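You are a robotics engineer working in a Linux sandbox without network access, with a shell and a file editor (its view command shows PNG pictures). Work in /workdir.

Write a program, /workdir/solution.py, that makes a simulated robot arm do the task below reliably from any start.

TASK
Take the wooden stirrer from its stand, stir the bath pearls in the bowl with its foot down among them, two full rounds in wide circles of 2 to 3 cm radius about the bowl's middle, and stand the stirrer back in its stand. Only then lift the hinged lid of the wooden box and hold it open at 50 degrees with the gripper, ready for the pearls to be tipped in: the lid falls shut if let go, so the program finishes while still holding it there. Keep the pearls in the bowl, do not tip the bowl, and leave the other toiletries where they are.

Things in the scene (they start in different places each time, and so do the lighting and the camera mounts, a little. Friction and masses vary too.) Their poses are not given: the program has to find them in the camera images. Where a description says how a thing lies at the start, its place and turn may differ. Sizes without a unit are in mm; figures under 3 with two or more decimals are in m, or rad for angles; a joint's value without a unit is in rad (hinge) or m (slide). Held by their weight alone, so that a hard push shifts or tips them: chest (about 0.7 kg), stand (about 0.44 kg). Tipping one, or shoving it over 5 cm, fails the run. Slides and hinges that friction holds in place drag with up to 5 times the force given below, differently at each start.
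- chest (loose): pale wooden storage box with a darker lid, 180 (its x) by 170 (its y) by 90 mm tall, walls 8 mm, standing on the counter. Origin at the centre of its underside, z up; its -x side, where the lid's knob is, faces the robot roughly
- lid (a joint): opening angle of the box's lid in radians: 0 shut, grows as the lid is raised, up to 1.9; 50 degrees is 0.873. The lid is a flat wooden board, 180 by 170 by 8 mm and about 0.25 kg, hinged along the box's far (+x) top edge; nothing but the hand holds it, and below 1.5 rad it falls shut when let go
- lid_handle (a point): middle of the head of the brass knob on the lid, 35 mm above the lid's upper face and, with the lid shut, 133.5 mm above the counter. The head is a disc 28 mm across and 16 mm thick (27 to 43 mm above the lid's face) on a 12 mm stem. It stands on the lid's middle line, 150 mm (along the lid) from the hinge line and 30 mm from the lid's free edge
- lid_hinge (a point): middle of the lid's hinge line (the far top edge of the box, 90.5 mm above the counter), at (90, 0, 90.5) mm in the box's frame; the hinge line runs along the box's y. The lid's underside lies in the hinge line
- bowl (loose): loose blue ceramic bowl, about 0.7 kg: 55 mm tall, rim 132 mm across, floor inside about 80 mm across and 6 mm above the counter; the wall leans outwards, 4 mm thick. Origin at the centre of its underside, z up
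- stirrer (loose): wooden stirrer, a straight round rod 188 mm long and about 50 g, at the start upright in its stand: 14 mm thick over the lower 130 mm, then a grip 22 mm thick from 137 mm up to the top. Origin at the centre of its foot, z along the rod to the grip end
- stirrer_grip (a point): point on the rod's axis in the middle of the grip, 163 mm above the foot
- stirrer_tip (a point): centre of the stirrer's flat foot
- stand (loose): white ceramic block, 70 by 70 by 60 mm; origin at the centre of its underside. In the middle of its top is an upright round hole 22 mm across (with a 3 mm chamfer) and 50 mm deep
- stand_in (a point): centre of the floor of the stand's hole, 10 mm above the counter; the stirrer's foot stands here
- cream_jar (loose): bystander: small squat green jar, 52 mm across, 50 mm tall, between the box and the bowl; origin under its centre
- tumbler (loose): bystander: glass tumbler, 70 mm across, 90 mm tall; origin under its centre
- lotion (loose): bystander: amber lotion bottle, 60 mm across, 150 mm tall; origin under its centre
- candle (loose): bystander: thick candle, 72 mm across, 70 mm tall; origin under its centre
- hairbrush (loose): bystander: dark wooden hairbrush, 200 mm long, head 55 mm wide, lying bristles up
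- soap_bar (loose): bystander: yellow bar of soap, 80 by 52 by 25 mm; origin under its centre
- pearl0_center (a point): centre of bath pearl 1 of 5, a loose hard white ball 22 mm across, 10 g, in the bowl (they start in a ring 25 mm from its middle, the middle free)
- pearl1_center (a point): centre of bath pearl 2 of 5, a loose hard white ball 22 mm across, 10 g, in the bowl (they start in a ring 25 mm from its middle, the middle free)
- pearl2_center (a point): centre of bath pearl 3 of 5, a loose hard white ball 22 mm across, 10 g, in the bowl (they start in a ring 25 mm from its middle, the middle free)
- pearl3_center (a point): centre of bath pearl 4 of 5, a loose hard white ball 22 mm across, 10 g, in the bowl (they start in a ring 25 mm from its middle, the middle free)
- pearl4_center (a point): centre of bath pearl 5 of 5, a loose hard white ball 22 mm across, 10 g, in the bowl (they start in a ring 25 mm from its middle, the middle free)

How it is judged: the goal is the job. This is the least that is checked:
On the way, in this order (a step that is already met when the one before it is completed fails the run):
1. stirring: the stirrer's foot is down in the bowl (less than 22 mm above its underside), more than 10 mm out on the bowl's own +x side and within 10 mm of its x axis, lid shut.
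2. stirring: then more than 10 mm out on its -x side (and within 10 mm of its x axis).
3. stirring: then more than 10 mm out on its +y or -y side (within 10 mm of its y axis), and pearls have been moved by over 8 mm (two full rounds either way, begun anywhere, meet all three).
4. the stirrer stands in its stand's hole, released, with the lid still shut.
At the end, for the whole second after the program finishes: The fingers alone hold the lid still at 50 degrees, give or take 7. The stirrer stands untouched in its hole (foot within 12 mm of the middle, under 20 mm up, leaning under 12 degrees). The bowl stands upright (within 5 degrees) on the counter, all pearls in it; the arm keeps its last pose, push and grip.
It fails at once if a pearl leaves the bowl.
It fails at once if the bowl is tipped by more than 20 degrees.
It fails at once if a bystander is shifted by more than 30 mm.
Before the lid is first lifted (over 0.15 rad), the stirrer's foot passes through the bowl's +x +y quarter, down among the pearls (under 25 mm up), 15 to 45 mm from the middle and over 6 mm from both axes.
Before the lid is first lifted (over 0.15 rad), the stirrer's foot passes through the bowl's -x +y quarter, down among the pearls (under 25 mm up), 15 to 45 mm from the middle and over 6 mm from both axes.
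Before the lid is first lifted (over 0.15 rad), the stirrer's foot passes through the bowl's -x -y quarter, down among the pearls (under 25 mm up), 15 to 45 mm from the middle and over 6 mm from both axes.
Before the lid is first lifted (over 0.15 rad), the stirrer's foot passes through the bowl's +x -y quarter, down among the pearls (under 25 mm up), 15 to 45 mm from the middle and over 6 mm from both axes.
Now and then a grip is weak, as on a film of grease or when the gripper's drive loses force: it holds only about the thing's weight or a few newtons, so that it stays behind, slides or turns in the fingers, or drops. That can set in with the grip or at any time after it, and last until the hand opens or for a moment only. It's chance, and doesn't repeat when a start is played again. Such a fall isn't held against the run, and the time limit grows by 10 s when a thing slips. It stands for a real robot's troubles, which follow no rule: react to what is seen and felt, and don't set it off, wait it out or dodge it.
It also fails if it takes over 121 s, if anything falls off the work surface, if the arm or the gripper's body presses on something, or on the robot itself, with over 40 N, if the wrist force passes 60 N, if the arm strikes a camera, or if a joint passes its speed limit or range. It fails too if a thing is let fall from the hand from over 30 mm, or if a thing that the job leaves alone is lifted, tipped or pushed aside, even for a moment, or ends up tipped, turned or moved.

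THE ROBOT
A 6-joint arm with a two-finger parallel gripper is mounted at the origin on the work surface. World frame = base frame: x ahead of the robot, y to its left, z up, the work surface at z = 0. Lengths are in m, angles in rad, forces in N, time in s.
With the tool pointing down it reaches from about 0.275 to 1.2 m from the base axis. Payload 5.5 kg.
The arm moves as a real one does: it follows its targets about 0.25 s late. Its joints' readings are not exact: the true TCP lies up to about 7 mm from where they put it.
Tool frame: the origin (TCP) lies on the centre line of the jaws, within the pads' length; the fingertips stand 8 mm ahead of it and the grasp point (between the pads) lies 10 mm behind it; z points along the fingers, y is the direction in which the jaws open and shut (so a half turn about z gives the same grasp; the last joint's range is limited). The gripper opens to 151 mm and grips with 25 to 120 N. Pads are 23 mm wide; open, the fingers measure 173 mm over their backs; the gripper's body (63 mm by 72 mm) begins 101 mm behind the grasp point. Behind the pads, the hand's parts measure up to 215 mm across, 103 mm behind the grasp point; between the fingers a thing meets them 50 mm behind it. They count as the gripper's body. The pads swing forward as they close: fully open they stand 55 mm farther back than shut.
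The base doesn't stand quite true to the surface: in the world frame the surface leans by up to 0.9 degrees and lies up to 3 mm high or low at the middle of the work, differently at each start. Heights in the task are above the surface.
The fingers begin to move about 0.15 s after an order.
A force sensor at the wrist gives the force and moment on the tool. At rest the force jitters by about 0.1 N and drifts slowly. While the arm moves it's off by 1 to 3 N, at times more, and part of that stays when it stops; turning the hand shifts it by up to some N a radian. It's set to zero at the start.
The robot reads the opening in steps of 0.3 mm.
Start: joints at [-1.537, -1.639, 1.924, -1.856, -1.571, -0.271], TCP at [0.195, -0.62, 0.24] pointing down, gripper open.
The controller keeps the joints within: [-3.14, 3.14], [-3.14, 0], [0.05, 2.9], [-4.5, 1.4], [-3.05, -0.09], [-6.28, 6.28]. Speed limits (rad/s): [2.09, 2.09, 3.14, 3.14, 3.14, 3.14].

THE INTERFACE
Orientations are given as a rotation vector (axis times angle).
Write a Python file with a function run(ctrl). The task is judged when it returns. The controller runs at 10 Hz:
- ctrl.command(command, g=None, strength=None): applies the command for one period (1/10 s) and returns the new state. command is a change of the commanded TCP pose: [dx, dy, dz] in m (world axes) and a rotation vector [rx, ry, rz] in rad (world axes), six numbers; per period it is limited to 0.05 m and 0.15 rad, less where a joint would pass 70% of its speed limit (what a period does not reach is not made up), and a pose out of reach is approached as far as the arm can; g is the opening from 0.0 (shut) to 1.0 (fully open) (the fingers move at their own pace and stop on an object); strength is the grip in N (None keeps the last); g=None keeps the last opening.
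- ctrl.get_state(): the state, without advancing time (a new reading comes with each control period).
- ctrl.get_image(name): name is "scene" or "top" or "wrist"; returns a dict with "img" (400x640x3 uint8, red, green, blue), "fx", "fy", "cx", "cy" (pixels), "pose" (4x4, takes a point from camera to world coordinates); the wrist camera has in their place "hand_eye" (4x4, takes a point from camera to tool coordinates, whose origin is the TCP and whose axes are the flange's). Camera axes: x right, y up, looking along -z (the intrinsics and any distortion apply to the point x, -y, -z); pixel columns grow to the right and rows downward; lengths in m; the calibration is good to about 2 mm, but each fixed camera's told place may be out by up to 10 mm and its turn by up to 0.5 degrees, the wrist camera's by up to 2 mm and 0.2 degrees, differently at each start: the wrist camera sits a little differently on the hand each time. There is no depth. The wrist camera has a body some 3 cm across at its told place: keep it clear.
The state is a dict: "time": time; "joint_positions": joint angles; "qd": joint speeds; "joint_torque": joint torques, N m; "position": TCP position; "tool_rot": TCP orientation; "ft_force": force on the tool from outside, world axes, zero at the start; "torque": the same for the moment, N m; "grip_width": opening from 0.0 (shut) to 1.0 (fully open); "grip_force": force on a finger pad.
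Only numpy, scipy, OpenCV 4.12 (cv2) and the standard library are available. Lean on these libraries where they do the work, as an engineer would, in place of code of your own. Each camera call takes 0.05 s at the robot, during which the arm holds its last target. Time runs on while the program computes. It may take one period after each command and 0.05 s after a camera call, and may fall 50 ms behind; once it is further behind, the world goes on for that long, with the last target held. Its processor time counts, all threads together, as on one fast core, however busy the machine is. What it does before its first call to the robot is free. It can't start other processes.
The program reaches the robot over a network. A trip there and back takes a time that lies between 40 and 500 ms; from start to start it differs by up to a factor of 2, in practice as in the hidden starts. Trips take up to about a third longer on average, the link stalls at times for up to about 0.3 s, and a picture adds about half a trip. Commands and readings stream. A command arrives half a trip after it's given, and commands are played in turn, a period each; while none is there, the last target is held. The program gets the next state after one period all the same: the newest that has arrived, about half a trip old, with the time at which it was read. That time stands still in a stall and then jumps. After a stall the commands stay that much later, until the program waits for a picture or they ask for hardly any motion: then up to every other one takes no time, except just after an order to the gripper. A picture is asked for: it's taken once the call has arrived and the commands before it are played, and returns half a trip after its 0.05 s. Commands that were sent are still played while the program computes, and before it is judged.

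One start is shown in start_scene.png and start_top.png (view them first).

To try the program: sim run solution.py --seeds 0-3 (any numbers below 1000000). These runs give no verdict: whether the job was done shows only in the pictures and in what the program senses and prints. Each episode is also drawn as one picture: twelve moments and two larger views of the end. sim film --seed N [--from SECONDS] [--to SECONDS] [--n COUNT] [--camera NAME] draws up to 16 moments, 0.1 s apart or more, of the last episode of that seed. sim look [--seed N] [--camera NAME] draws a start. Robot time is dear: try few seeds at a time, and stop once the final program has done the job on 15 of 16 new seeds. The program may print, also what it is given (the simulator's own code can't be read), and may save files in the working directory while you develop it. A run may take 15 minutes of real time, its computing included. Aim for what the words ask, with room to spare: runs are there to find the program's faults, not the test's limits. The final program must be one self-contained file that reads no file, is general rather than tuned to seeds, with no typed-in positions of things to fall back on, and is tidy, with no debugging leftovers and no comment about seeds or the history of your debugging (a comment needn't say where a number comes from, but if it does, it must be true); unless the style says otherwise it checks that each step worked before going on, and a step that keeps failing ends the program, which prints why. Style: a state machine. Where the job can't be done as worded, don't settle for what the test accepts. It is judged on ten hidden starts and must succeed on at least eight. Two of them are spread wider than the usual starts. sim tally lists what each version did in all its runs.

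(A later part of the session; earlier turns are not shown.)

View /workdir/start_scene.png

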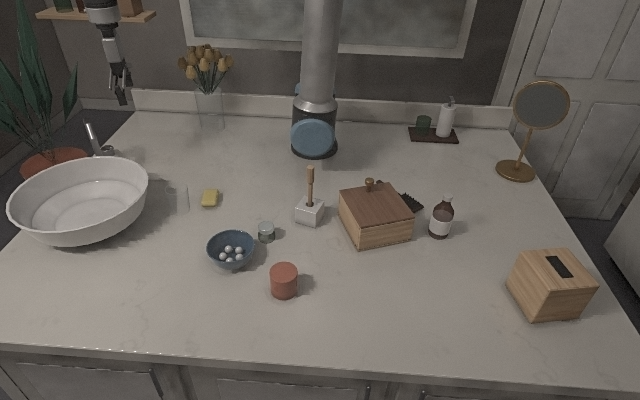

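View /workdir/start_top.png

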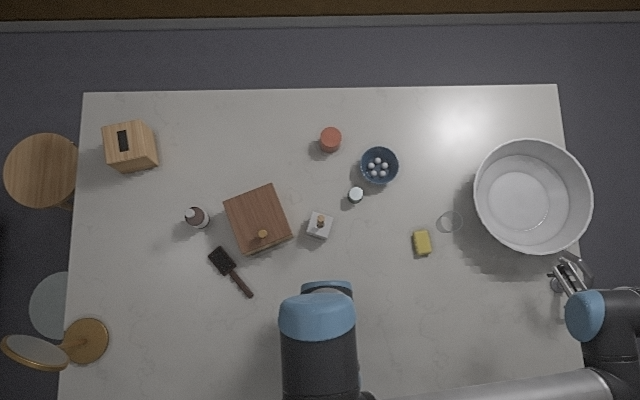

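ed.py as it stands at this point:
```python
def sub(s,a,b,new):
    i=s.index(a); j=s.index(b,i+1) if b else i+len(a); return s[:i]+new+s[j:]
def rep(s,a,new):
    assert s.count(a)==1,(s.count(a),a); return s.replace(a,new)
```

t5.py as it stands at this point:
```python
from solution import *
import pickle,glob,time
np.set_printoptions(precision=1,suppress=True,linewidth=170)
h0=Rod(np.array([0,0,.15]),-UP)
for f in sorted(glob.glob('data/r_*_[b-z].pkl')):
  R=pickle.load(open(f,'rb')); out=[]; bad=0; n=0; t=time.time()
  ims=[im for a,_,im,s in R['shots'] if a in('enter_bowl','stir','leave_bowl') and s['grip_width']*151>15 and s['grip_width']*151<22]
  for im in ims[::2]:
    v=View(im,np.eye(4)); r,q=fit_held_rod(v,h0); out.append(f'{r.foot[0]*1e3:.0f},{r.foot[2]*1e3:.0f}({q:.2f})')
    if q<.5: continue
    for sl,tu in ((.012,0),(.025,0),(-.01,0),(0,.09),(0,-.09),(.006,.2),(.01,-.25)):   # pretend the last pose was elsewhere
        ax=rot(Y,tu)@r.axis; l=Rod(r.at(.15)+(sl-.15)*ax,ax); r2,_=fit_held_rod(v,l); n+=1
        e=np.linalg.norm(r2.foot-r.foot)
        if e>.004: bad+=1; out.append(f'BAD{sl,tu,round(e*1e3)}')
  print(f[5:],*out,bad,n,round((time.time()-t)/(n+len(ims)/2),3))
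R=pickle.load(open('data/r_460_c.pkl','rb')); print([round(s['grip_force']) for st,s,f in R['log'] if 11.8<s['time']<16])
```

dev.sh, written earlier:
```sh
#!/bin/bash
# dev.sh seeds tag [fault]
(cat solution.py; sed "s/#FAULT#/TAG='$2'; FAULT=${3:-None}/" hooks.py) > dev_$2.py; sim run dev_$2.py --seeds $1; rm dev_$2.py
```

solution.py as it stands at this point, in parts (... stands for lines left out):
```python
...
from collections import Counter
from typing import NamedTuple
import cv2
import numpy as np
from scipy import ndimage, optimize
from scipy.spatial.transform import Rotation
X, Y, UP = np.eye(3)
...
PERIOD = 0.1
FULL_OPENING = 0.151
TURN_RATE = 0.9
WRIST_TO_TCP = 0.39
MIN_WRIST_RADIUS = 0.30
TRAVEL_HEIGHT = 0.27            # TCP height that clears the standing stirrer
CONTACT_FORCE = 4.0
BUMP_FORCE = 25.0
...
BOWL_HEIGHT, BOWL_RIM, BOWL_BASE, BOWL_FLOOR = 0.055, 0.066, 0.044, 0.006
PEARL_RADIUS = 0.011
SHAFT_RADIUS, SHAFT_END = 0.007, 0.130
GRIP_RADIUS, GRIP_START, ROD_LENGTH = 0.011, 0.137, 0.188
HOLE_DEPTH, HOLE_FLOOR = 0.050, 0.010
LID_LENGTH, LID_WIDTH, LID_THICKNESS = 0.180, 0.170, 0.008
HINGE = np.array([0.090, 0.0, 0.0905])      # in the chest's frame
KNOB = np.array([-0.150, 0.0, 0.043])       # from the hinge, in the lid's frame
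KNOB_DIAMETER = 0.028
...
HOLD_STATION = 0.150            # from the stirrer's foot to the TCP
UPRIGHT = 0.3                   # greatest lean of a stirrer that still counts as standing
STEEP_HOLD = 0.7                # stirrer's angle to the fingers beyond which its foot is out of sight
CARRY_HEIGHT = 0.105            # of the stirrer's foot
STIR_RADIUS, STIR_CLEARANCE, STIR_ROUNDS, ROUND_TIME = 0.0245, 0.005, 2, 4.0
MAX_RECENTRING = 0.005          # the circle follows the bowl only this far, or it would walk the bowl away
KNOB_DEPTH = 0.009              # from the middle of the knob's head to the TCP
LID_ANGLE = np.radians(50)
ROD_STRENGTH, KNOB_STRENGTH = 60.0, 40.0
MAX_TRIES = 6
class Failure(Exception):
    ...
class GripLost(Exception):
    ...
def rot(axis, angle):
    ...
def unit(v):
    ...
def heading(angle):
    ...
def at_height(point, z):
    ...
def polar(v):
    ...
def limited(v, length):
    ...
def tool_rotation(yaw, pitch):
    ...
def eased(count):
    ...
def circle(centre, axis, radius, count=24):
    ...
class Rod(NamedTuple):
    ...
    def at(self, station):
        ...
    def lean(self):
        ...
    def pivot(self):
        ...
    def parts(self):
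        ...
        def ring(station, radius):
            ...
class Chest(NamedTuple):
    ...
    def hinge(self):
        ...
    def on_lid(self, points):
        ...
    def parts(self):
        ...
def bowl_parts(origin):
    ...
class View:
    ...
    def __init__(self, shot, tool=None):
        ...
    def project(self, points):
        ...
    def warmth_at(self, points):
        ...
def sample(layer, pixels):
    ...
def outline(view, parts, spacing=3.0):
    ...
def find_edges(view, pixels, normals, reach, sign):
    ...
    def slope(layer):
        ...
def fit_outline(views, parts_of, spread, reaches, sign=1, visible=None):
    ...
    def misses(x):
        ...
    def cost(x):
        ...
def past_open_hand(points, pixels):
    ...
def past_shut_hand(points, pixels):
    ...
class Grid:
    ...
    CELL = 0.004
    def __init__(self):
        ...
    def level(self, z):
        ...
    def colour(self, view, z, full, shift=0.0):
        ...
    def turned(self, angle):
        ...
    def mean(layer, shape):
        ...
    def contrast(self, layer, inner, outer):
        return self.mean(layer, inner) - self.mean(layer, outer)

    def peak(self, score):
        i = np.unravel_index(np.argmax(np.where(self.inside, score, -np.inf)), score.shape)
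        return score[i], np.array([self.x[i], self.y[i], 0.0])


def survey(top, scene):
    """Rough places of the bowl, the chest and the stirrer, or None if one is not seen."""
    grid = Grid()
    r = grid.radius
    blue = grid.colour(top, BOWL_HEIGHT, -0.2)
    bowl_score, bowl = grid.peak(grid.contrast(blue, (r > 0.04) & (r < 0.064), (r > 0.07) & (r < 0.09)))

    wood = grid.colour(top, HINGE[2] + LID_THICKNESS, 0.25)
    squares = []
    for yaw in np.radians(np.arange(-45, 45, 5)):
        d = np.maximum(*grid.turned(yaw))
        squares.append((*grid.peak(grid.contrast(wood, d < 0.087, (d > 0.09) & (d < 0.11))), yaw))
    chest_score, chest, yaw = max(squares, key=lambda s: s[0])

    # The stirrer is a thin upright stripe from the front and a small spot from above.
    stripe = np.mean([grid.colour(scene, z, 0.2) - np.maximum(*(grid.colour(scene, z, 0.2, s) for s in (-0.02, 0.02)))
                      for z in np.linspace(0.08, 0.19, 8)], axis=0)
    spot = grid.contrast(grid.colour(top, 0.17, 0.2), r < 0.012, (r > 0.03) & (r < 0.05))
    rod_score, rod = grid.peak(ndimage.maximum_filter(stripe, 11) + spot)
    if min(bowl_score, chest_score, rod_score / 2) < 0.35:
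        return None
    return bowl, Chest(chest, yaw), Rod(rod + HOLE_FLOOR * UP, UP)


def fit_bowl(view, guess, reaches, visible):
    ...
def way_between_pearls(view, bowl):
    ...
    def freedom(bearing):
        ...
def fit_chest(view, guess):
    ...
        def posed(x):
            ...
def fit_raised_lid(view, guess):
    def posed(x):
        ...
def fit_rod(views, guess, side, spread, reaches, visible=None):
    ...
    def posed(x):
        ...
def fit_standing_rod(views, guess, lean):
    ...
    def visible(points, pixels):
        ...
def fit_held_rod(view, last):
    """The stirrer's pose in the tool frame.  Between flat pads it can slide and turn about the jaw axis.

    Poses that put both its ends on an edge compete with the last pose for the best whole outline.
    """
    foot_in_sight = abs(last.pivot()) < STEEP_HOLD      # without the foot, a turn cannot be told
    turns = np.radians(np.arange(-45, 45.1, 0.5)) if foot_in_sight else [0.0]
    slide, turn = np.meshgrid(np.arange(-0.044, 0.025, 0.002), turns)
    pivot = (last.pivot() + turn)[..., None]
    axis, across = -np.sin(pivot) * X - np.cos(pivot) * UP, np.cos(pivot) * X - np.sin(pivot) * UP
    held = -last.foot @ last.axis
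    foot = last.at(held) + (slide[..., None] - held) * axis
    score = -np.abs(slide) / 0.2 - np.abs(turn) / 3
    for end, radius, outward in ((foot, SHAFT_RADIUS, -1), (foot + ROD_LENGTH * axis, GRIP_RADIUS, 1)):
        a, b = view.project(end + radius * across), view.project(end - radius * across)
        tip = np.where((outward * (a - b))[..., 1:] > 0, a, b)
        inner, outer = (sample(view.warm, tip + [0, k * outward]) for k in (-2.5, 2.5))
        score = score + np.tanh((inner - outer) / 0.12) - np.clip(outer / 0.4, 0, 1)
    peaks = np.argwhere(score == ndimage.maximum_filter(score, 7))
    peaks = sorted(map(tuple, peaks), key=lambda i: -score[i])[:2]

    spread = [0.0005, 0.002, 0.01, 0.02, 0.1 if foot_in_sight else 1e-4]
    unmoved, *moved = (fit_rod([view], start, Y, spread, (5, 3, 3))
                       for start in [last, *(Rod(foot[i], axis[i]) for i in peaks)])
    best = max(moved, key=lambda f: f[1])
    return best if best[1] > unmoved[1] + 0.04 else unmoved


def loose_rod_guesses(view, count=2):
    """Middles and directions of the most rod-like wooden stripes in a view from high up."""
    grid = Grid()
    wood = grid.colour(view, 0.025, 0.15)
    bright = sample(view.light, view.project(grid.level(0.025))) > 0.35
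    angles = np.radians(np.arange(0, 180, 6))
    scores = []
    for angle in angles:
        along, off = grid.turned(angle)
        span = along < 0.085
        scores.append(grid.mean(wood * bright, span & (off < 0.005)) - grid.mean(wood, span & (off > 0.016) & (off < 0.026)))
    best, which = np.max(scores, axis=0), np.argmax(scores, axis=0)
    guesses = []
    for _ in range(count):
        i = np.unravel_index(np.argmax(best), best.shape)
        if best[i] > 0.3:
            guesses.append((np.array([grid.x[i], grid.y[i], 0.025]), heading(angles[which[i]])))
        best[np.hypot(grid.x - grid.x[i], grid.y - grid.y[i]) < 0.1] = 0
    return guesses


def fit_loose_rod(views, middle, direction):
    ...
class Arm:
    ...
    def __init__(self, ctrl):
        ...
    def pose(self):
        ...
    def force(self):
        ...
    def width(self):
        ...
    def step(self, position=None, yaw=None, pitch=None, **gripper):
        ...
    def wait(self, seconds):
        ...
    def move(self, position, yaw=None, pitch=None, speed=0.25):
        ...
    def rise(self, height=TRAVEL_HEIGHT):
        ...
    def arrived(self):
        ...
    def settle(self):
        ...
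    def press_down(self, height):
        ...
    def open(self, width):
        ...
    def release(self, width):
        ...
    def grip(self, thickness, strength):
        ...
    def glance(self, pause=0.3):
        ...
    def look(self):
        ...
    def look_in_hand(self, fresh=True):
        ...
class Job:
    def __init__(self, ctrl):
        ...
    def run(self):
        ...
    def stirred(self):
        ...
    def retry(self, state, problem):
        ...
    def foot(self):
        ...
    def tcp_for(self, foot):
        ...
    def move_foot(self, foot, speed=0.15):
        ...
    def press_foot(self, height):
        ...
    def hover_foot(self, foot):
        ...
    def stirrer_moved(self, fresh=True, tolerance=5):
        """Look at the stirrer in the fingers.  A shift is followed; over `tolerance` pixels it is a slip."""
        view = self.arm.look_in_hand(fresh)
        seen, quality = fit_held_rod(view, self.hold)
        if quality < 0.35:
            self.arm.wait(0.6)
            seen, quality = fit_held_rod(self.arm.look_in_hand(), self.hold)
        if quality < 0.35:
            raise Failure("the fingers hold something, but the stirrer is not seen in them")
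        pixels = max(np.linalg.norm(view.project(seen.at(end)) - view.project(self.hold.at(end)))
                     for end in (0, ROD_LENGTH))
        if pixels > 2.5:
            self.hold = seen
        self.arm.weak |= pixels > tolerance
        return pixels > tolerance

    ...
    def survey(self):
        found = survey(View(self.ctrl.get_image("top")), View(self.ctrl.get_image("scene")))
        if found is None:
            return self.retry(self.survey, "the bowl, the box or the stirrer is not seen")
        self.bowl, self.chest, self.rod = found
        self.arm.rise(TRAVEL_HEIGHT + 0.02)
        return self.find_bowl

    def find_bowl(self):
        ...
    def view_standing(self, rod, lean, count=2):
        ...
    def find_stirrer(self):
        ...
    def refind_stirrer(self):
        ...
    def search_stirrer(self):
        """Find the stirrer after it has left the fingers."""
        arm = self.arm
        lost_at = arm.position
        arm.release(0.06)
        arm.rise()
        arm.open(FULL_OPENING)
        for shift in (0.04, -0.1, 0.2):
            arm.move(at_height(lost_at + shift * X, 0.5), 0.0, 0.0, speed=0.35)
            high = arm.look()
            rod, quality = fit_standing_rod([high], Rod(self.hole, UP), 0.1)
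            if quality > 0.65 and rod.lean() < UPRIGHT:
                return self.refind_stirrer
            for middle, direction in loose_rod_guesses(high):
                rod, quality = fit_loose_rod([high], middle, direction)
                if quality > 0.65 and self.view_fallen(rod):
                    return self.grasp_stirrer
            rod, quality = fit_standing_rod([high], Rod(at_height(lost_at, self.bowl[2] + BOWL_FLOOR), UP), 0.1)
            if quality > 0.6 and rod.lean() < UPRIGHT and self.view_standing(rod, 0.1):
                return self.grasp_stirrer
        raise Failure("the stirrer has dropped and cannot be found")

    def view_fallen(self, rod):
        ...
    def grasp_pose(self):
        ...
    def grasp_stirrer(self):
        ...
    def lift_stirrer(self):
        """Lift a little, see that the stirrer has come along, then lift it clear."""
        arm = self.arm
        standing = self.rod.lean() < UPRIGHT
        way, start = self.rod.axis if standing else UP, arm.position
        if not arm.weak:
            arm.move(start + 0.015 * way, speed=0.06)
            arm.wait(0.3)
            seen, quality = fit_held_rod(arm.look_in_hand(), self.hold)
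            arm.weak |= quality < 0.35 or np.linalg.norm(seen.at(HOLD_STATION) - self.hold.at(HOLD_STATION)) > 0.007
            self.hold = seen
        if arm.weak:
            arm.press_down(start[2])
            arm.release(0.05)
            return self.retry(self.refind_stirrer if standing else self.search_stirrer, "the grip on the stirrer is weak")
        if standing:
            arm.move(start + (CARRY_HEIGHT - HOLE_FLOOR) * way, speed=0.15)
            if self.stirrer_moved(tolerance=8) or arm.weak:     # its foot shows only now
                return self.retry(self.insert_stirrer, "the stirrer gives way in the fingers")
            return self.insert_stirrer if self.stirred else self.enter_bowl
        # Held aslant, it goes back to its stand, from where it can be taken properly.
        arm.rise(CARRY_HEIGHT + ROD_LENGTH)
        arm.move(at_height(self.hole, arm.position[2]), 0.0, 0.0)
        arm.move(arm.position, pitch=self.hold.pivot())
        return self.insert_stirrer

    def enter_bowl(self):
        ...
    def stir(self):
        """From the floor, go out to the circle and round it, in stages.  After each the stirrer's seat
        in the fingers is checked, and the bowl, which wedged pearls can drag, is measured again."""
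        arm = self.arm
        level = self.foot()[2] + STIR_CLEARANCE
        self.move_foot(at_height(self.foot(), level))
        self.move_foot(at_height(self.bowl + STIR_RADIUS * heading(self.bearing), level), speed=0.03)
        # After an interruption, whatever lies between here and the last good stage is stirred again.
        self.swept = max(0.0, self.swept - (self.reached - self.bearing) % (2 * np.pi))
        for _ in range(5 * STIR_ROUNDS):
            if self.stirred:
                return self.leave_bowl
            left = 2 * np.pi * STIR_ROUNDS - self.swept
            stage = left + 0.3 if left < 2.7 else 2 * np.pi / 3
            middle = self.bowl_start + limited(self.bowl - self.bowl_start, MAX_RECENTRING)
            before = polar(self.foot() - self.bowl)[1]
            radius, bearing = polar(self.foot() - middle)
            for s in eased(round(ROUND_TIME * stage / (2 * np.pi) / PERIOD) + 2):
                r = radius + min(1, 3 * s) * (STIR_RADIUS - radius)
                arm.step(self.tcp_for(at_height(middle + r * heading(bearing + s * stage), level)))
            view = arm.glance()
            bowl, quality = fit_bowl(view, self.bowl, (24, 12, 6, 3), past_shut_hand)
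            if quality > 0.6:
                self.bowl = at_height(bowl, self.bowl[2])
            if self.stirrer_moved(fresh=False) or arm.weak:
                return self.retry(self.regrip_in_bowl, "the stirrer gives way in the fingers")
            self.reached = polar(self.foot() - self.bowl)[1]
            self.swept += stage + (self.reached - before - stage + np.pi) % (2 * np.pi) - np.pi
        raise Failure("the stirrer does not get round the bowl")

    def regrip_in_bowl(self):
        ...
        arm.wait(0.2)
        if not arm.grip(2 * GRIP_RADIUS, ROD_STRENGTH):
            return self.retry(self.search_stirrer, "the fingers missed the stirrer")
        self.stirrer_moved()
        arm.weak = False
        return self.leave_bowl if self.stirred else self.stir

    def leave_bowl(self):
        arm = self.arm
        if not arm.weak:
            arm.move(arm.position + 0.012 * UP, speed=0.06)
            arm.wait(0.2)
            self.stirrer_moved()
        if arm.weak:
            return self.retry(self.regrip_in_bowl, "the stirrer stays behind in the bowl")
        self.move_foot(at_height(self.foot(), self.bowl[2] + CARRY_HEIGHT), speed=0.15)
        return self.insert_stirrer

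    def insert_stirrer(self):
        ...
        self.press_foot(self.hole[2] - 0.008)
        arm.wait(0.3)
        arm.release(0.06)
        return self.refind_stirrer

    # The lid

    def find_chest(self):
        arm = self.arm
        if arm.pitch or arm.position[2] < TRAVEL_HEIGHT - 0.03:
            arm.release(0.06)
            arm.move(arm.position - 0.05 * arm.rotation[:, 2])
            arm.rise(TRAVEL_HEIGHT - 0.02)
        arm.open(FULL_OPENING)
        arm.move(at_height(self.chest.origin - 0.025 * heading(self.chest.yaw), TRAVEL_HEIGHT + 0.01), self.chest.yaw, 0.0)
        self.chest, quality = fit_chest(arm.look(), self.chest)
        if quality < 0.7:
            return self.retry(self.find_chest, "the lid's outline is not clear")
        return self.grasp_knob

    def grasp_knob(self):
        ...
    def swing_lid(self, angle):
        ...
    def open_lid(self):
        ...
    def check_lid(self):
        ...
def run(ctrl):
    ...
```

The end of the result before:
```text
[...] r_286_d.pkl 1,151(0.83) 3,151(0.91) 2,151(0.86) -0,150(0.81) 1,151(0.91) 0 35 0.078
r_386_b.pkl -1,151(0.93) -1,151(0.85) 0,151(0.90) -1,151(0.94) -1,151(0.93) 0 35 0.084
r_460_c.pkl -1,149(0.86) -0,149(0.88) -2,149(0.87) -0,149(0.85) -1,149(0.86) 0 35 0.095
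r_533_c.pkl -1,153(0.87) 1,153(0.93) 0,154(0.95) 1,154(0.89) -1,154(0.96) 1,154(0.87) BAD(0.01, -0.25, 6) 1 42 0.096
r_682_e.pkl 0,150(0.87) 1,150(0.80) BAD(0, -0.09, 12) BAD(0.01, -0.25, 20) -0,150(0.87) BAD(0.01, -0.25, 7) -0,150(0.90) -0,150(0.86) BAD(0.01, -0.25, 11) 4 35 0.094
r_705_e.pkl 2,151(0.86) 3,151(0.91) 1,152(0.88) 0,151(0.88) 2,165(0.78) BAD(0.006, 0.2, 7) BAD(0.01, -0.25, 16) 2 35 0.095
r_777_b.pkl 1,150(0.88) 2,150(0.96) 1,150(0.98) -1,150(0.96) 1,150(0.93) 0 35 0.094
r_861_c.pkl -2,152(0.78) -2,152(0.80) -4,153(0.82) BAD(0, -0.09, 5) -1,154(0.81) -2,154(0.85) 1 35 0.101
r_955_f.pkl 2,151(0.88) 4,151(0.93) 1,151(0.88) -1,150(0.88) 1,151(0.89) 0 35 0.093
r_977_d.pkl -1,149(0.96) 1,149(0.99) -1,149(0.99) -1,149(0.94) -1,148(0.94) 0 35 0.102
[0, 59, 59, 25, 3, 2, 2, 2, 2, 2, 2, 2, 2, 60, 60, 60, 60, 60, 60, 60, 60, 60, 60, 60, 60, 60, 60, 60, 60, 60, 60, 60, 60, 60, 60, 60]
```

```bash
cd /workdir; python3 - <<'E'
from ed import *
s=open('solution.py').read()
s=sub(s,"    unmoved, *moved = (fit_rod","def loose_rod_guesses(",'''    fits = [fit_rod([view], start, Y, spread, (5, 3, 3)) for start in [last, *(Rod(foot[i], axis[i]) for i in peaks)]]
    return max(fits, key=lambda f: f[1] + 0.04 * (pixel_shift(view, f[0], last) < 3))


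def pixel_shift(view, rod, other):
    """How far apart two poses of the stirrer put its ends in the picture."""
    return max(np.linalg.norm(view.project(rod.at(end)) - view.project(other.at(end))) for end in (0, ROD_LENGTH))


''')
s=sub(s,"        pixels = max(np.linalg","        if pixels > 2.5","        pixels = pixel_shift(view, seen, self.hold)\n")
s=rep(s,"-score[i])[:2]","-score[i])[:3]")
open('solution.py','w').write(s)
E
python3 t5.py | cut -c1-220; ./dev.sh 16 g "('lean',0.7)" > o1 & ./dev.sh 17 h "('rim',-0.5)" > o2 ; wait; cat o1 o2 | grep -v fit_bowl
```

```text
r_013_d.pkl 2,150(0.99) 2,152(0.98) 0 14 0.134
r_252_f.pkl 1,150(0.95) 2,150(0.92) 2,150(0.92) 1,148(0.78) 3,149(0.89) 2,148(0.85) 0 42 0.133
r_286_d.pkl 1,151(0.83) 3,151(0.91) 2,151(0.86) -0,150(0.81) 1,151(0.91) 0 35 0.134
r_386_b.pkl -1,151(0.93) -1,151(0.85) 0,151(0.90) -1,151(0.94) -1,151(0.95) 0 35 0.135
r_460_c.pkl -1,149(0.86) -0,149(0.88) -2,149(0.87) -0,149(0.85) -1,149(0.86) 0 35 0.128
r_533_c.pkl -1,153(0.87) 1,153(0.93) 0,154(0.95) 1,154(0.89) -1,154(0.96) 0,155(0.89) 0 42 0.123
r_682_e.pkl 0,150(0.87) 1,150(0.80) BAD(0, -0.09, 12) -0,150(0.87) -0,150(0.90) -0,150(0.86) 1 35 0.122
r_705_e.pkl 2,151(0.86) 3,151(0.91) 1,152(0.88) 0,151(0.88) 2,165(0.78) BAD(0.006, 0.2, 7) BAD(0.01, -0.25, 8) 2 35 0.13
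r_777_b.pkl 1,150(0.88) 2,150(0.96) 1,150(0.98) -1,150(0.98) 1,150(0.93) 0 35 0.127
r_861_c.pkl -2,152(0.78) -2,152(0.80) -4,153(0.82) BAD(0, -0.09, 5) -1,154(0.81) -2,154(0.86) 1 35 0.135
r_955_f.pkl 2,151(0.88) 4,151(0.93) 1,151(0.88) -1,150(0.88) 1,151(0.91) 0 35 0.114
r_977_d.pkl -1,149(0.96) 1,149(1.00) -1,149(0.99) -1,149(0.94) -1,148(0.94) 0 35 0.125
[0, 59, 59, 25, 3, 2, 2, 2, 2, 2, 2, 2, 2, 60, 60, 60, 60, 60, 60, 60, 60, 60, 60, 60, 60, 60, 60, 60, 60, 60, 60, 60, 60, 60, 60, 60]
seed 16: ran (81.96 s, 2.55 s of it while the program computed)
  peaks (forces smoothed over 0.04 s; joint_speed as a share of its limit): {'wrist_N': 21.0, 'joint_speed': 0.57}
  printed:
    [0.0] survey
    [1.2] find_bowl
          maxF 5.0
    [5.0] find_stirrer
          fit_standing_rod [522.6  80.    7.9] ax [-0.001  0.006  1.   ] q=1.00
          fit_standing_rod [523.8  81.4  14.6] ax [0.002 0.011 1.   ] q=0.94
    [8.3] grasp_stirrer
          maxF 7.5
    [11.3] lift_stirrer
          fit_held_rod [ -2.4   0.3 150.1] piv -0.8 q=0.81
          fit_held_rod [ -0.4   0.8 152.1] piv 0.2 q=0.88
    13.3 s: the stirrer gives way in the fingers; next: insert_stirrer
          maxF 7.6
    [13.3] insert_stirrer
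          fit_held_rod [ -0.6   0.8 152. ] piv 0.1 q=0.90
          fit_held_rod [ -0.5   0.7 151.2] piv 0.0 q=0.88
          press 0.0 above limit None
          fit_held_rod [ -1.2   0.8 151. ] piv -0.2 q=0.86
          press 9.0 above limit [-1.2346  0.0314  5.1165]
          maxF 18.0
    [24.6] refind_stirrer
          fit_standing_rod [522.4  77.4  12. ] ax [ 0.09  -0.018  0.996] q=0.95
          fit_standing_rod [523.3  82.7  14.4] ax [ 0.088 -0.042  0.995] q=0.95
    [29.1] grasp_stirrer
          maxF 7.1
    [32.0] lift_stirrer
          fit_held_rod [ -6.9  -1.1 147.2] piv -2.3 q=0.85
          fit_held_rod [ -1.4  -0.6 151.2] piv 0.0 q=0.84
          maxF 7.1
    [34.1] enter_bowl
          fit_held_rod [ -1.   -0.8 150.7] piv 0.3 q=0.87
          way_between_pearls (array([2., 0., 0.]), 116)
          fit_held_rod [ -1.2  -0.9 151.2] piv 0.2 q=0.93
          press 6.9 above limit [ 0.3941 -0.176   4.0372]
          maxF 8.3
    [40.7] stir
          fit_held_rod [ -0.9  -1.5 151.3] piv 0.3 q=0.93
          fit_held_rod [ -1.7  -0.8 151.6] piv 0.1 q=0.92
          fit_held_rod [ -1.3  -0.7 151.1] piv 0.2 q=0.98
          fit_held_rod [ -1.4  -1.2 151.4] piv 0.2 q=0.95
          fit_held_rod [ -1.6  -0.6 151.7] piv 0.1 q=0.90
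          fit_held_rod [ -0.3  -0.6 150.9] piv 0.5 q=0.94
          maxF 15.2
    [55.5] leave_bowl
          fit_held_rod [ -1.2  -0.7 150.8] piv 0.2 q=0.94
    [57.6] insert_stirrer
          fit_held_rod [ -3.4  -0.8 150.9] piv -0.6 q=0.86
          fit_held_rod [ -0.7  -0.6 151.2] piv 0.4 q=0.84
          press 0.0 above limit None
          fit_held_rod [ -2.3  -0.9 151.6] piv -0.1 q=0.87
          press 7.4 above limit [-1.09    0.5447  8.379 ]
          maxF 21.8
    [67.5] refind_stirrer
          fit_standing_rod [519.8  76.3   8.9] ax [0.013 0.017 1.   ] q=1.00
    [70.0] find_chest
          fit_chest [ 0.5368 -0.1783  0.0074] 0.204 q=1.00
    [72.6] grasp_knob
          maxF 10.5
    [75.7] open_lid
          maxF 10.8
    [79.5] check_lid
          fit_raised_lid [ 3.1024 -0.4412  1.3271] 48.8 knob [ 0.1836  1.3301 -8.8333] q=0.96
    Done: the lid is held at 48.8 degrees.
          maxF 4.1
    /workdir/data/r_849_g.pkl
seed 16 drawn, picture: /workdir/pics/film_51_16.png
1 run
seed 17: ran (102.71 s, 2.82 s of it while the program computed)
  peaks (forces smoothed over 0.04 s; joint_speed as a share of its limit): {'wrist_N': 26.71, 'joint_speed': 0.47}
  printed:
    [0.0] survey
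    [1.1] find_bowl
          maxF 5.0
    [3.6] find_stirrer
          fit_standing_rod [510.7 -59.3   6.6] ax [-0.     0.001  1.   ] q=0.98
          fit_standing_rod [512.1 -57.7  11.8] ax [0.001 0.001 1.   ] q=1.00
    [8.0] grasp_stirrer
          maxF 7.3
    [11.0] lift_stirrer
          LOW FORCE 11.1 2.2892524240887724 21.51149204244032
          fit_held_rod [ -2.3   0.8 152.1] piv -0.7 q=0.89
          press 3.0 above limit [-0.7346  1.0588  4.5843]
    15.6 s: the grip on the stirrer is weak; next: refind_stirrer
          maxF 23.9
    [15.6] refind_stirrer
          fit_standing_rod [510.4 -63.    8.1] ax [0.001 0.007 1.   ] q=1.00
          fit_standing_rod [512.4 -60.4  12.1] ax [-0.002  0.002  1.   ] q=1.00
    [19.2] grasp_stirrer
          maxF 8.3
    [22.1] lift_stirrer
          fit_held_rod [ -2.   -0.6 151.3] piv -0.8 q=0.87
          fit_held_rod [  0.3  -0.5 153.1] piv 0.2 q=0.93
          maxF 8.6
    [24.2] enter_bowl
          fit_held_rod [  1.1  -0.1 153.6] piv 0.6 q=0.85
          way_between_pearls (array([2., 0., 0.]), 104)
          fit_held_rod [  1.1  -0.3 153.6] piv 0.6 q=0.89
          press 4.7 above limit [-0.7093  1.359   7.1258]
          maxF 11.5
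    [31.7] stir
          fit_held_rod [  1.1  -0.5 153.3] piv 0.5 q=0.93
          fit_held_rod [  1.   -0.4 153.3] piv 0.5 q=0.90
          fit_held_rod [  1.6  -0.2 153.4] piv 0.7 q=0.87
          fit_held_rod [  1.1  -0.3 153.2] piv 0.5 q=0.91
          fit_held_rod [  0.9  -0.2 153.4] piv 0.5 q=0.89
          fit_held_rod [  1.3   0.1 152.8] piv 0.5 q=0.85
          maxF 20.4
    52.0 s: the stirrer slipped out of the fingers; next: search_stirrer
    [52.0] search_stirrer
          fit_standing_rod [512.1 -57.7  11.8] ax [0. 0. 1.] q=0.00
          loose_rod_guesses [(array([ 0.722, -0.452,  0.025]), array([-0.9781,  0.2079,  0.    ])), (array([0.574, 0.232, 0.025]), array([-0.9511,  0.309 ,  0.    ]))]
          fit_loose_rod [ 631.7 -427.9   34.2] ax [ 0.914 -0.276 -0.298] q=1.00
          fit_loose_rod [ 625.  -428.7    7.5] ax [ 0.971 -0.238  0.03 ] q=1.00
          maxF 3.3
    [62.7] grasp_stirrer
          press 4.2 above limit [-1.5995  0.6345  7.3786]
          maxF 19.4
    [69.5] lift_stirrer
          fit_held_rod [132.8   0.6  91.8] piv 57.3 q=0.86
          maxF 3.8
    [76.9] insert_stirrer
          fit_held_rod [132.9   1.1  92. ] piv 57.3 q=0.80
          fit_held_rod [132.5   1.1  91.8] piv 57.3 q=0.79
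          press 0.0 above limit None
          fit_held_rod [132.9   1.1  92. ] piv 57.3 q=0.81
          press 10.1 above limit [-0.0081 -0.0306  8.773 ]
          maxF 27.9
    [88.0] refind_stirrer
          fit_standing_rod [511.5 -61.9   7.8] ax [-0.017  0.007  1.   ] q=1.00
    [90.9] find_chest
          fit_chest [0.6265 0.2142 0.0071] -0.231 q=1.00
    [93.3] grasp_knob
          maxF 10.3
    [96.4] open_lid
          maxF 10.8
    [100.2] check_lid
          fit_raised_lid [ 1.9098 -0.0264  0.4491] 49.5 knob [ 0.6722 -0.5632 -9.2952] q=0.96
    Done: the lid is held at 49.5 degrees.
    /workdir/data/r_769_h.pkl
seed 17 drawn, picture: /workdir/pics/film_52_17.png
1 run
```

```bash
cd /workdir; python3 - <<'E'
from ed import *
s=open('solution.py').read()
s=sub(s,"            arm.weak |= quality < 0.35 or np.linalg.norm(seen.at(HOLD","        if arm.weak:\n            arm.press_down(start",'''            shift = seen.at(HOLD_STATION) - self.hold.at(HOLD_STATION)
            arm.weak |= quality < 0.35 or np.linalg.norm(shift) > 0.007
            self.hold = Rod(self.hold.foot + shift, self.hold.axis)
''')
s=rep(s,'''            if self.stirred:
                return self.leave_bowl
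            left''','''            if self.stirred:
                print(f"Stirred {self.swept / (2 * np.pi):.2f} rounds; "
                      f"the bowl has shifted by {1000 * polar(self.bowl - self.bowl_start)[0]:.0f} mm.")
                return self.leave_bowl
            left''')
s=rep(s,'''            stage = left + 0.3 if left < 2.7 else 2 * np.pi / 3
''','''            stage = left + 0.3 if left < 2.7 else 2 * np.pi / 3       # the last stage overlaps a little
''')
s=rep(s,"def survey(top, scene)","def rough_places(top, scene)")
s=rep(s,"found = survey(","found = rough_places(")
s=rep(s,'''    def leave_bowl(self):
''','''    def leave_bowl(self):
        """Lift a little first: a stirrer that stays behind is then still between the fingers."""
''')
s=rep(s,'''    def find_chest(self):
''','''    def find_chest(self):
        """Measure the shut chest, first backing away from the knob if the hand has been at it."""
''')
s=rep(s,'''            rod, quality = fit_standing_rod([high], Rod(at_height(lost_at, self.bowl[2] + BOWL_FLOOR), UP), 0.1)
''','''            on_the_spot = Rod(at_height(lost_at, self.bowl[2] + BOWL_FLOOR), UP)
            rod, quality = fit_standing_rod([high], on_the_spot, 0.1)
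''')
s=rep(s,'''        touched''' if False else '''        arm.move(at_height(self.chest.origin - 0.025 * heading(self.chest.yaw), TRAVEL_HEIGHT + 0.01), self.chest.yaw, 0.0)
''','''        viewpoint = at_height(self.chest.origin - 0.025 * heading(self.chest.yaw), TRAVEL_HEIGHT + 0.01)
        arm.move(viewpoint, self.chest.yaw, 0.0)
''')
s=rep(s,'''        scores.append(grid.mean(wood * bright, span & (off < 0.005)) - grid.mean(wood, span & (off > 0.016) & (off < 0.026)))
''','''        stripe, flanks = span & (off < 0.005), span & (off > 0.016) & (off < 0.026)
        scores.append(grid.mean(wood * bright, stripe) - grid.mean(wood, flanks))
''')
open('solution.py','w').write(s)
E
awk 'length>120{print FILENAME": "FNR}' solution.py; sed -n '1,/^# ---.* arm/p' solution.py; sim run solution.py --seeds 100-103
```

```text
solution.py: 828
"""Stir the bath pearls, stand the stirrer back, then hold the box's lid open.

The fixed cameras say roughly where things are.  The wrist camera then fits each
thing's known outline to its colour edges, and watches the stirrer and the lid
while they are held.  `Job` is the state machine: each state checks its own result
and returns the state that follows.  Units are m, rad, N and s.
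"""
from collections import Counter
from typing import NamedTuple

import cv2
import numpy as np
from scipy import ndimage, optimize
from scipy.spatial.transform import Rotation

X, Y, UP = np.eye(3)

# The robot
PERIOD = 0.1
FULL_OPENING = 0.151
TURN_RATE = 0.9
WRIST_TO_TCP = 0.39
MIN_WRIST_RADIUS = 0.30
TRAVEL_HEIGHT = 0.27            # TCP height that clears the standing stirrer
CONTACT_FORCE = 4.0
BUMP_FORCE = 25.0

# The things
BOWL_HEIGHT, BOWL_RIM, BOWL_BASE, BOWL_FLOOR = 0.055, 0.066, 0.044, 0.006
PEARL_RADIUS = 0.011
SHAFT_RADIUS, SHAFT_END = 0.007, 0.130
GRIP_RADIUS, GRIP_START, ROD_LENGTH = 0.011, 0.137, 0.188
HOLE_DEPTH, HOLE_FLOOR = 0.050, 0.010
LID_LENGTH, LID_WIDTH, LID_THICKNESS = 0.180, 0.170, 0.008
HINGE = np.array([0.090, 0.0, 0.0905])      # in the chest's frame
KNOB = np.array([-0.150, 0.0, 0.043])       # from the hinge, in the lid's frame
KNOB_DIAMETER = 0.028

# The job
HOLD_STATION = 0.150            # from the stirrer's foot to the TCP
UPRIGHT = 0.3                   # greatest lean of a stirrer that still counts as standing
STEEP_HOLD = 0.7                # stirrer's angle to the fingers beyond which its foot is out of sight
CARRY_HEIGHT = 0.105            # of the stirrer's foot
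STIR_RADIUS, STIR_CLEARANCE, STIR_ROUNDS, ROUND_TIME = 0.0245, 0.005, 2, 4.0
MAX_RECENTRING = 0.005          # the circle follows the bowl only this far, or it would walk the bowl away
KNOB_DEPTH = 0.009              # from the middle of the knob's head to the TCP
LID_ANGLE = np.radians(50)
ROD_STRENGTH, KNOB_STRENGTH = 60.0, 40.0
MAX_TRIES = 6


class Failure(Exception):
    """The job cannot go on."""


class GripLost(Exception):
    """The fingers have shut on nothing."""


# ---------------------------------------------------------------- geometry

def rot(axis, angle):
    return Rotation.from_rotvec(axis * angle).as_matrix()


def unit(v):
    return v / np.linalg.norm(v)


def heading(angle):
    return np.array([np.cos(angle), np.sin(angle), 0.0])


def at_height(point, z):
    return np.array([point[0], point[1], z])


def polar(v):
    """Horizontal length and bearing."""
    return np.hypot(v[0], v[1]), np.arctan2(v[1], v[0])


def limited(v, length):
    """The horizontal part of v, cut to a length."""
    return at_height(v, 0) * length / max(polar(v)[0], length)


def tool_rotation(yaw, pitch):
    """The tool pointing down, pitched about its jaw axis and turned about the vertical."""
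    return rot(UP, yaw) @ rot(Y, pitch) @ np.diag([1.0, -1.0, -1.0])


def eased(count):
    """Fractions of the way along a motion that starts and stops gently."""
    return (1 - np.cos(np.pi * np.arange(1, count + 1) / count)) / 2


def circle(centre, axis, radius, count=24):
    a = unit(np.cross(axis, [0.6, 0.7, 0.4]))
    t = np.linspace(0, 2 * np.pi, count, endpoint=False)[:, None]
    return centre + radius * (np.cos(t) * a + np.sin(t) * np.cross(axis, a))


class Rod(NamedTuple):
    """The stirrer's pose, in the world or in the tool frame."""
    foot: np.ndarray
    axis: np.ndarray

    def at(self, station):
        return self.foot + station * self.axis

    def lean(self):
        """Angle from upright, for a pose in the world."""
        return np.arccos(np.clip(self.axis[2], -1, 1))

    def pivot(self):
        """Angle from the fingers' direction, for a pose in the tool frame."""
        return np.arctan2(-self.axis[0], -self.axis[2])

    def parts(self):
        """Convex pieces; the turned wood is faceted and looks slightly thinner than it is."""
        def ring(station, radius):
            return circle(self.at(station), self.axis, 0.98 * radius)
        neck = ring(SHAFT_END, SHAFT_RADIUS)
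        return [np.vstack([ring(0, SHAFT_RADIUS), neck]),
                np.vstack([neck, ring(GRIP_START, GRIP_RADIUS), ring(ROD_LENGTH, GRIP_RADIUS)])]


class Chest(NamedTuple):
    origin: np.ndarray
    yaw: float
    angle: float = 0.0

    def hinge(self):
        return self.origin + rot(UP, self.yaw) @ HINGE

    def on_lid(self, points):
        return self.hinge() + points @ (rot(UP, self.yaw) @ rot(Y, self.angle)).T

    def parts(self):
        """The lid and, while that is shut, the box under it."""
        bottom = 0.0 if self.angle else -HINGE[2]
        return [self.on_lid(np.array([[x, y, z] for x in (-LID_LENGTH, 0)
                                      for y in (-LID_WIDTH / 2, LID_WIDTH / 2)
                                      for z in (bottom, LID_THICKNESS)]))]


def bowl_parts(origin):
    return [np.vstack([circle(origin, UP, BOWL_BASE), circle(origin + BOWL_HEIGHT * UP, UP, BOWL_RIM, 64)])]


# ------------------------------------------------------------------ vision

class View:
    """A picture with its camera.  `warm` is positive on wood, negative on blue, zero on grey."""

    def __init__(self, shot, tool=None):
        self.focal = np.array([shot["fx"], shot["fy"]])
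        self.centre = np.array([shot["cx"], shot["cy"]])
        pose = shot["pose"] if tool is None else tool @ shot["hand_eye"]
        self.axes = pose[:3, :3] * [1, -1, -1]
        self.eye = pose[:3, 3]
        rgb = shot["img"].astype(np.float32)
        few = rgb[::6, ::6].reshape(-1, 3) + 1
        tint = np.ptp(few, axis=1) / few.max(axis=1)
        few = few[tint <= max(0.2, np.percentile(tint, 10))]
        rgb /= np.median(few[few.sum(axis=1) >= np.median(few.sum(axis=1))], axis=0)
        self.light = (rgb[..., 0] + rgb[..., 2]) / 2
        self.warm = (rgb[..., 0] - rgb[..., 2]) / (0.5 + 0.5 * cv2.blur(self.light, (31, 31)))

    def project(self, points):
        local = (points - self.eye) @ self.axes
        return local[..., :2] / local[..., 2:] * self.focal + self.centre

    def warmth_at(self, points):
        return sample(self.warm, self.project(points))


def sample(layer, pixels):
    """An image layer at a two-dimensional array of pixels; zero outside the picture."""
    return cv2.remap(layer, pixels.astype(np.float32), None, cv2.INTER_LINEAR)


def outline(view, parts, spacing=3.0):
    """Samples on the silhouette of convex parts: weights on their vertices, and outward normals."""
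    pixels = [view.project(part).astype(np.float32) for part in parts]
    hulls = [cv2.convexHull(p, returnPoints=False)[:, 0] for p in pixels]
    vertices = np.eye(sum(map(len, parts)))
    weights, normals, first = [], [], 0
    for k, (corners, hull) in enumerate(zip(pixels, hulls)):
        following = np.roll(hull, -1)
        edges = corners[following] - corners[hull]
        lengths = np.linalg.norm(edges, axis=1)
        run = np.r_[0, np.cumsum(lengths)]
        along = np.arange(spacing / 2, run[-1], spacing)
        e = np.searchsorted(run, along) - 1
        t = ((along - run[e]) / lengths[e])[:, None]
        samples = (corners[hull[e]] + t * edges[e]).tolist()
        bare = np.ones(len(e), bool)
        for j in set(range(len(parts))) - {k}:
            bare &= [cv2.pointPolygonTest(pixels[j][hulls[j]], s, True) < -1 for s in samples]
        weights.append(((1 - t) * vertices[first + hull[e]] + t * vertices[first + following[e]])[bare])
        normals.append((edges[e, ::-1] * [1, -1] / lengths[e, None])[bare])
        first += len(corners)
    return np.vstack(weights), np.vstack(normals)


def find_edges(view, pixels, normals, reach, sign):
    """Where the colour fades outwards near each outline sample, and whether it does so clearly.

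    Seen at a grazing angle wood looks almost grey, so a step in brightness backs up a faint fade.
    """
    offsets = np.arange(-reach - 1, reach + 1.1, 0.5)
    lines = pixels[:, None] + offsets[:, None] * normals[:, None]
    sideways = normals[:, None, ::-1] * [1, -1]

    def slope(layer):
        profile = np.mean([sample(layer, lines + k * sideways) for k in (-1, 0, 1)], axis=0)
        return 2 * ndimage.gaussian_filter1d(profile, 2, axis=1, order=1)
    fade = -sign * slope(view.warm)
    rows = np.arange(len(fade))
    k = 1 + np.argmax((fade * np.exp(-0.5 * (offsets / reach) ** 2))[:, 1:-1], axis=1)
    before, top, after = (fade[rows, k + i] for i in (-1, 0, 1))
    between = np.clip(0.5 * (before - after) / np.minimum(before - 2 * top + after, -1e-9), -1, 1)
    stepped = np.abs(slope(view.light)[rows, k]) > 0.025
    return pixels + (offsets[k] + 0.5 * between)[:, None] * normals, top > np.where(stepped, 0.005, 0.012)


def fit_outline(views, parts_of, spread, reaches, sign=1, visible=None):
    """Fit parameters, expected within `spread` of zero, so that the parts' outline meets the edges.

    Returns them with the share of the outline that lies on an edge.
    """
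    spread = np.array(spread, float)
    x = np.zeros(len(spread))

    def misses(x):
        vertices = np.vstack(parts_of(x))
        return np.concatenate([np.sum((view.project(weights @ vertices) - edges) * normals, axis=1)
                               for view, weights, normals, edges in matches])

    def cost(x):
        miss, scale = misses(x), reach / 5
        return np.r_[np.sign(miss) * scale * np.sqrt(np.log1p((miss / scale) ** 2)), x / spread]

    for reach in reaches:
        parts, matches, sought = parts_of(x), [], 0
        for view in views:
            weights, normals = outline(view, parts)
            points = weights @ np.vstack(parts)
            pixels = view.project(points)
            seen = np.all((pixels > 3) & (pixels < np.array(view.warm.shape[::-1]) - 4), axis=1)
            if visible:
                seen &= visible(points, pixels - view.centre)
            if seen.sum() < 12:
                return x, 0.0
            edges, clear = find_edges(view, pixels[seen], normals[seen], reach, sign)
            matches.append((view, weights[seen][clear], normals[seen][clear], edges[clear]))
            sought += seen.sum()
        x = optimize.least_squares(cost, x, x_scale=spread, max_nfev=12, ftol=1e-3).x
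    return x, np.sum(np.abs(misses(x)) < 1.2) / sought


def past_open_hand(points, pixels):
    """Which wrist-camera pixels, counted from the centre, the open hand leaves clear."""
    return (pixels[:, 1] < 35) | ((np.abs(pixels[:, 0]) < 125) & (pixels[:, 1] < 85))


def past_shut_hand(points, pixels):
    return (pixels[:, 1] < -3) | ((np.abs(pixels[:, 0]) > 100) & (pixels[:, 1] < 70))


class Grid:
    """The work area as a map, on which shapes are matched."""
    CELL = 0.004

    def __init__(self):
        self.x, self.y = np.meshgrid(np.arange(0.15, 1.0, self.CELL), np.arange(-0.6, 0.6, self.CELL), indexing="ij")
        self.inside = (self.x > 0.32) & (self.x < 0.9) & (np.abs(self.y) < 0.46)
        side = np.arange(-30, 31) * self.CELL
        self.dx, self.dy = np.meshgrid(side, side, indexing="ij")
        self.radius = np.hypot(self.dx, self.dy)

    def level(self, z):
        return np.dstack([self.x, self.y, np.full_like(self.x, z)])

    def colour(self, view, z, full, shift=0.0):
        """The view's warmth on the level z, as a share of `full`."""
        return np.clip(view.warmth_at(self.level(z) + shift * Y) / full, 0, 1)

    def turned(self, angle):
        c, s = np.cos(angle), np.sin(angle)
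        return np.abs(c * self.dx + s * self.dy), np.abs(c * self.dy - s * self.dx)

    @staticmethod
    def mean(layer, shape):
        return cv2.filter2D(layer, -1, (shape / shape.sum()).astype(np.float32))

    def contrast(self, layer, inner, outer):
        return self.mean(layer, inner) - self.mean(layer, outer)

    def peak(self, score):
        i = np.unravel_index(np.argmax(np.where(self.inside, score, -np.inf)), score.shape)
        return score[i], np.array([self.x[i], self.y[i], 0.0])


def rough_places(top, scene):
    """Rough places of the bowl, the chest and the stirrer, or None if one is not seen."""
    grid = Grid()
    r = grid.radius
    blue = grid.colour(top, BOWL_HEIGHT, -0.2)
    bowl_score, bowl = grid.peak(grid.contrast(blue, (r > 0.04) & (r < 0.064), (r > 0.07) & (r < 0.09)))

    wood = grid.colour(top, HINGE[2] + LID_THICKNESS, 0.25)
    squares = []
    for yaw in np.radians(np.arange(-45, 45, 5)):
        d = np.maximum(*grid.turned(yaw))
        squares.append((*grid.peak(grid.contrast(wood, d < 0.087, (d > 0.09) & (d < 0.11))), yaw))
    chest_score, chest, yaw = max(squares, key=lambda s: s[0])

    # The stirrer is a thin upright stripe from the front and a small spot from above.
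    stripe = np.mean([grid.colour(scene, z, 0.2) - np.maximum(*(grid.colour(scene, z, 0.2, s) for s in (-0.02, 0.02)))
                      for z in np.linspace(0.08, 0.19, 8)], axis=0)
    spot = grid.contrast(grid.colour(top, 0.17, 0.2), r < 0.012, (r > 0.03) & (r < 0.05))
    rod_score, rod = grid.peak(ndimage.maximum_filter(stripe, 11) + spot)
    if min(bowl_score, chest_score, rod_score / 2) < 0.35:
        return None
    return bowl, Chest(chest, yaw), Rod(rod + HOLE_FLOOR * UP, UP)


def fit_bowl(view, guess, reaches, visible):
    x, quality = fit_outline([view], lambda x: bowl_parts(guess + x), [0.05, 0.05, 0.02], reaches, -1, visible)
    return guess + x, quality


def way_between_pearls(view, bowl):
    """A free place to lower the foot, as an offset from the bowl's middle, and the bearing
    of the freest way from there out to the stirring circle."""
    side = np.arange(-45, 46) * 0.001
    offsets = np.dstack([*np.meshgrid(side, side, indexing="ij"), np.zeros((len(side), len(side)))])
    warmth = ndimage.median_filter(view.warmth_at(bowl + offsets + (BOWL_FLOOR + PEARL_RADIUS) * UP), 3)
    room = ndimage.distance_transform_edt(warmth < 0.4 * np.percentile(warmth, 30)) * 0.001
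    r = np.linalg.norm(offsets, axis=2)
    i = np.unravel_index(np.argmax(np.where(r < 0.02, np.minimum(room, 0.014) - 0.1 * r, -1)), r.shape)

    def freedom(bearing):
        path = np.linspace(offsets[i], STIR_RADIUS * heading(bearing), 20)[:, :2]
        return np.minimum(ndimage.map_coordinates(room, (path.T - side[0]) / 0.001, order=1), 0.012).mean()
    return offsets[i], max(np.radians(np.arange(0, 360, 4)), key=freedom)


def fit_chest(view, guess):
    """Pose of the shut chest.  Its lid is nearly square, so a quarter turn is tried as well."""
    fits = []
    for yaw in (guess.yaw, guess.yaw - np.copysign(np.pi / 2, guess.yaw)):
        def posed(x):
            return Chest(guess.origin + x[:3], yaw + x[3])
        x, quality = fit_outline([view], lambda x: posed(x).parts(), [0.05, 0.05, 0.02, 0.2],
                                 (36, 24, 12, 4, 3), visible=past_open_hand)
        fits.append((posed(x), quality))
    return max(fits, key=lambda f: f[1])


def fit_raised_lid(view, guess):
    def posed(x):
        return Chest(guess.origin + x[:3], guess.yaw + x[3], guess.angle + x[4])
    x, quality = fit_outline([view], lambda x: posed(x).parts(), [0.002, 0.002, 0.002, 0.02, 0.2],
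                             (24, 10, 4, 3), visible=past_shut_hand)
    return posed(x), quality


def fit_rod(views, guess, side, spread, reaches, visible=None):
    """Fit the stirrer.  `spread` is how far it may shift across, towards `side` and along
    itself, and turn about the across and the `side` directions."""
    across = unit(np.cross(side, guess.axis))
    frame = np.array([across, np.cross(guess.axis, across), guess.axis])

    def posed(x):
        axis = rot(x[3:] @ frame[:2], 1.0) @ guess.axis
        return Rod(guess.at(HOLD_STATION) + x[:3] @ frame - HOLD_STATION * axis, axis)
    x, quality = fit_outline(views, lambda x: posed(x).parts(), spread, reaches, visible=visible)
    return posed(x), quality


def fit_standing_rod(views, guess, lean):
    """Fit the part of the stirrer that shows above its stand, from nearby starts too if need be."""
    def visible(points, pixels):
        return (points[:, 2] > guess.foot[2] + HOLE_DEPTH + 0.012) & past_open_hand(points, pixels)

    fits = []
    for shift in [0.0, *circle(0.0, UP, 0.022, 6)]:
        fits.append(fit_rod(views, Rod(guess.foot + shift, guess.axis), Y, [0.05, 0.05, 0.005, lean, lean],
                            (20, 12, 6, 3, 3), visible))
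        if fits[-1][1] > 0.85:
            break
    return max(fits, key=lambda f: f[1])


def fit_held_rod(view, last):
    """The stirrer's pose in the tool frame.  Between flat pads it can slide and turn about the jaw axis.

    Poses that put both its ends on an edge compete with the last pose for the best whole outline.
    """
    foot_in_sight = abs(last.pivot()) < STEEP_HOLD      # without the foot, a turn cannot be told
    turns = np.radians(np.arange(-45, 45.1, 0.5)) if foot_in_sight else [0.0]
    slide, turn = np.meshgrid(np.arange(-0.044, 0.025, 0.002), turns)
    pivot = (last.pivot() + turn)[..., None]
    axis, across = -np.sin(pivot) * X - np.cos(pivot) * UP, np.cos(pivot) * X - np.sin(pivot) * UP
    held = -last.foot @ last.axis
    foot = last.at(held) + (slide[..., None] - held) * axis
    score = -np.abs(slide) / 0.2 - np.abs(turn) / 3
    for end, radius, outward in ((foot, SHAFT_RADIUS, -1), (foot + ROD_LENGTH * axis, GRIP_RADIUS, 1)):
        a, b = view.project(end + radius * across), view.project(end - radius * across)
        tip = np.where((outward * (a - b))[..., 1:] > 0, a, b)
        inner, outer = (sample(view.warm, tip + [0, k * outward]) for k in (-2.5, 2.5))
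        score = score + np.tanh((inner - outer) / 0.12) - np.clip(outer / 0.4, 0, 1)
    peaks = np.argwhere(score == ndimage.maximum_filter(score, 7))
    peaks = sorted(map(tuple, peaks), key=lambda i: -score[i])[:3]

    spread = [0.0005, 0.002, 0.01, 0.02, 0.1 if foot_in_sight else 1e-4]
    fits = [fit_rod([view], start, Y, spread, (5, 3, 3)) for start in [last, *(Rod(foot[i], axis[i]) for i in peaks)]]
    return max(fits, key=lambda f: f[1] + 0.04 * (pixel_shift(view, f[0], last) < 3))


def pixel_shift(view, rod, other):
    """How far apart two poses of the stirrer put its ends in the picture."""
    return max(np.linalg.norm(view.project(rod.at(end)) - view.project(other.at(end))) for end in (0, ROD_LENGTH))


def loose_rod_guesses(view, count=2):
    """Middles and directions of the most rod-like wooden stripes in a view from high up."""
    grid = Grid()
    wood = grid.colour(view, 0.025, 0.15)
    bright = sample(view.light, view.project(grid.level(0.025))) > 0.35
    angles = np.radians(np.arange(0, 180, 6))
    scores = []
    for angle in angles:
        along, off = grid.turned(angle)
        span = along < 0.085
        stripe, flanks = span & (off < 0.005), span & (off > 0.016) & (off < 0.026)
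        scores.append(grid.mean(wood * bright, stripe) - grid.mean(wood, flanks))
    best, which = np.max(scores, axis=0), np.argmax(scores, axis=0)
    guesses = []
    for _ in range(count):
        i = np.unravel_index(np.argmax(best), best.shape)
        if best[i] > 0.3:
            guesses.append((np.array([grid.x[i], grid.y[i], 0.025]), heading(angles[which[i]])))
        best[np.hypot(grid.x - grid.x[i], grid.y - grid.y[i]) < 0.1] = 0
    return guesses


def fit_loose_rod(views, middle, direction):
    """Fit a fallen stirrer, either way round, flat or propped up at one end."""
    fits = []
    for way in (direction, -direction):
        for slope in (-0.45, 0.0, 0.45):
            axis = np.cos(slope) * way + np.sin(slope) * UP
            centre = at_height(middle, GRIP_RADIUS + abs(axis[2]) * ROD_LENGTH / 2)
            fits.append(fit_rod(views, Rod(centre - axis * ROD_LENGTH / 2, axis), np.cross(UP, way),
                                [0.03, 0.03, 0.03, 0.3, 0.3], (20, 12, 6, 3), past_open_hand))
    return max(fits, key=lambda f: f[1])


# --------------------------------------------------------------------- arm
seed 100: ran (62.07 s, 1.59 s of it while the program computed)
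  peaks (forces smoothed over 0.04 s; joint_speed as a share of its limit): {'wrist_N': 22.16, 'joint_speed': 0.35}
  printed:
    Stirred 2.01 rounds; the bowl has shifted by 1 mm.
    Done: the lid is held at 48.7 degrees.
seed 101: ran (69.33 s, 1.62 s of it while the program computed)
  peaks (forces smoothed over 0.04 s; joint_speed as a share of its limit): {'wrist_N': 26.73, 'joint_speed': 0.48}
  printed:
    Stirred 2.07 rounds; the bowl has shifted by 6 mm.
    66.5 s: the lid stood at 47 degrees; next: check_lid
    Done: the lid is held at 49.7 degrees.
seed 102: ran (60.18 s, 1.62 s of it while the program computed)
  peaks (forces smoothed over 0.04 s; joint_speed as a share of its limit): {'wrist_N': 21.86, 'joint_speed': 0.37}
  printed:
    Stirred 2.06 rounds; the bowl has shifted by 5 mm.
    Done: the lid is held at 48.7 degrees.
seed 103: ran (85.47 s, 1.88 s of it while the program computed)
  peaks (forces smoothed over 0.04 s; joint_speed as a share of its limit): {'wrist_N': 21.37, 'joint_speed': 0.55}
  printed:
    14.5 s: the stirrer gives way in the fingers; next: insert_stirrer
    Stirred 2.06 rounds; the bowl has shifted by 1 mm.
    83.0 s: the lid stood at 47 degrees; next: check_lid
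    Done: the lid is held at 49.6 degrees.
seed 100 drawn, picture: /workdir/pics/film_56_100.png
seed 101 drawn, picture: /workdir/pics/film_56_101.png
seed 102 drawn, picture: /workdir/pics/film_56_102.png
seed 103 drawn, picture: /workdir/pics/film_56_103.png
4 run
```

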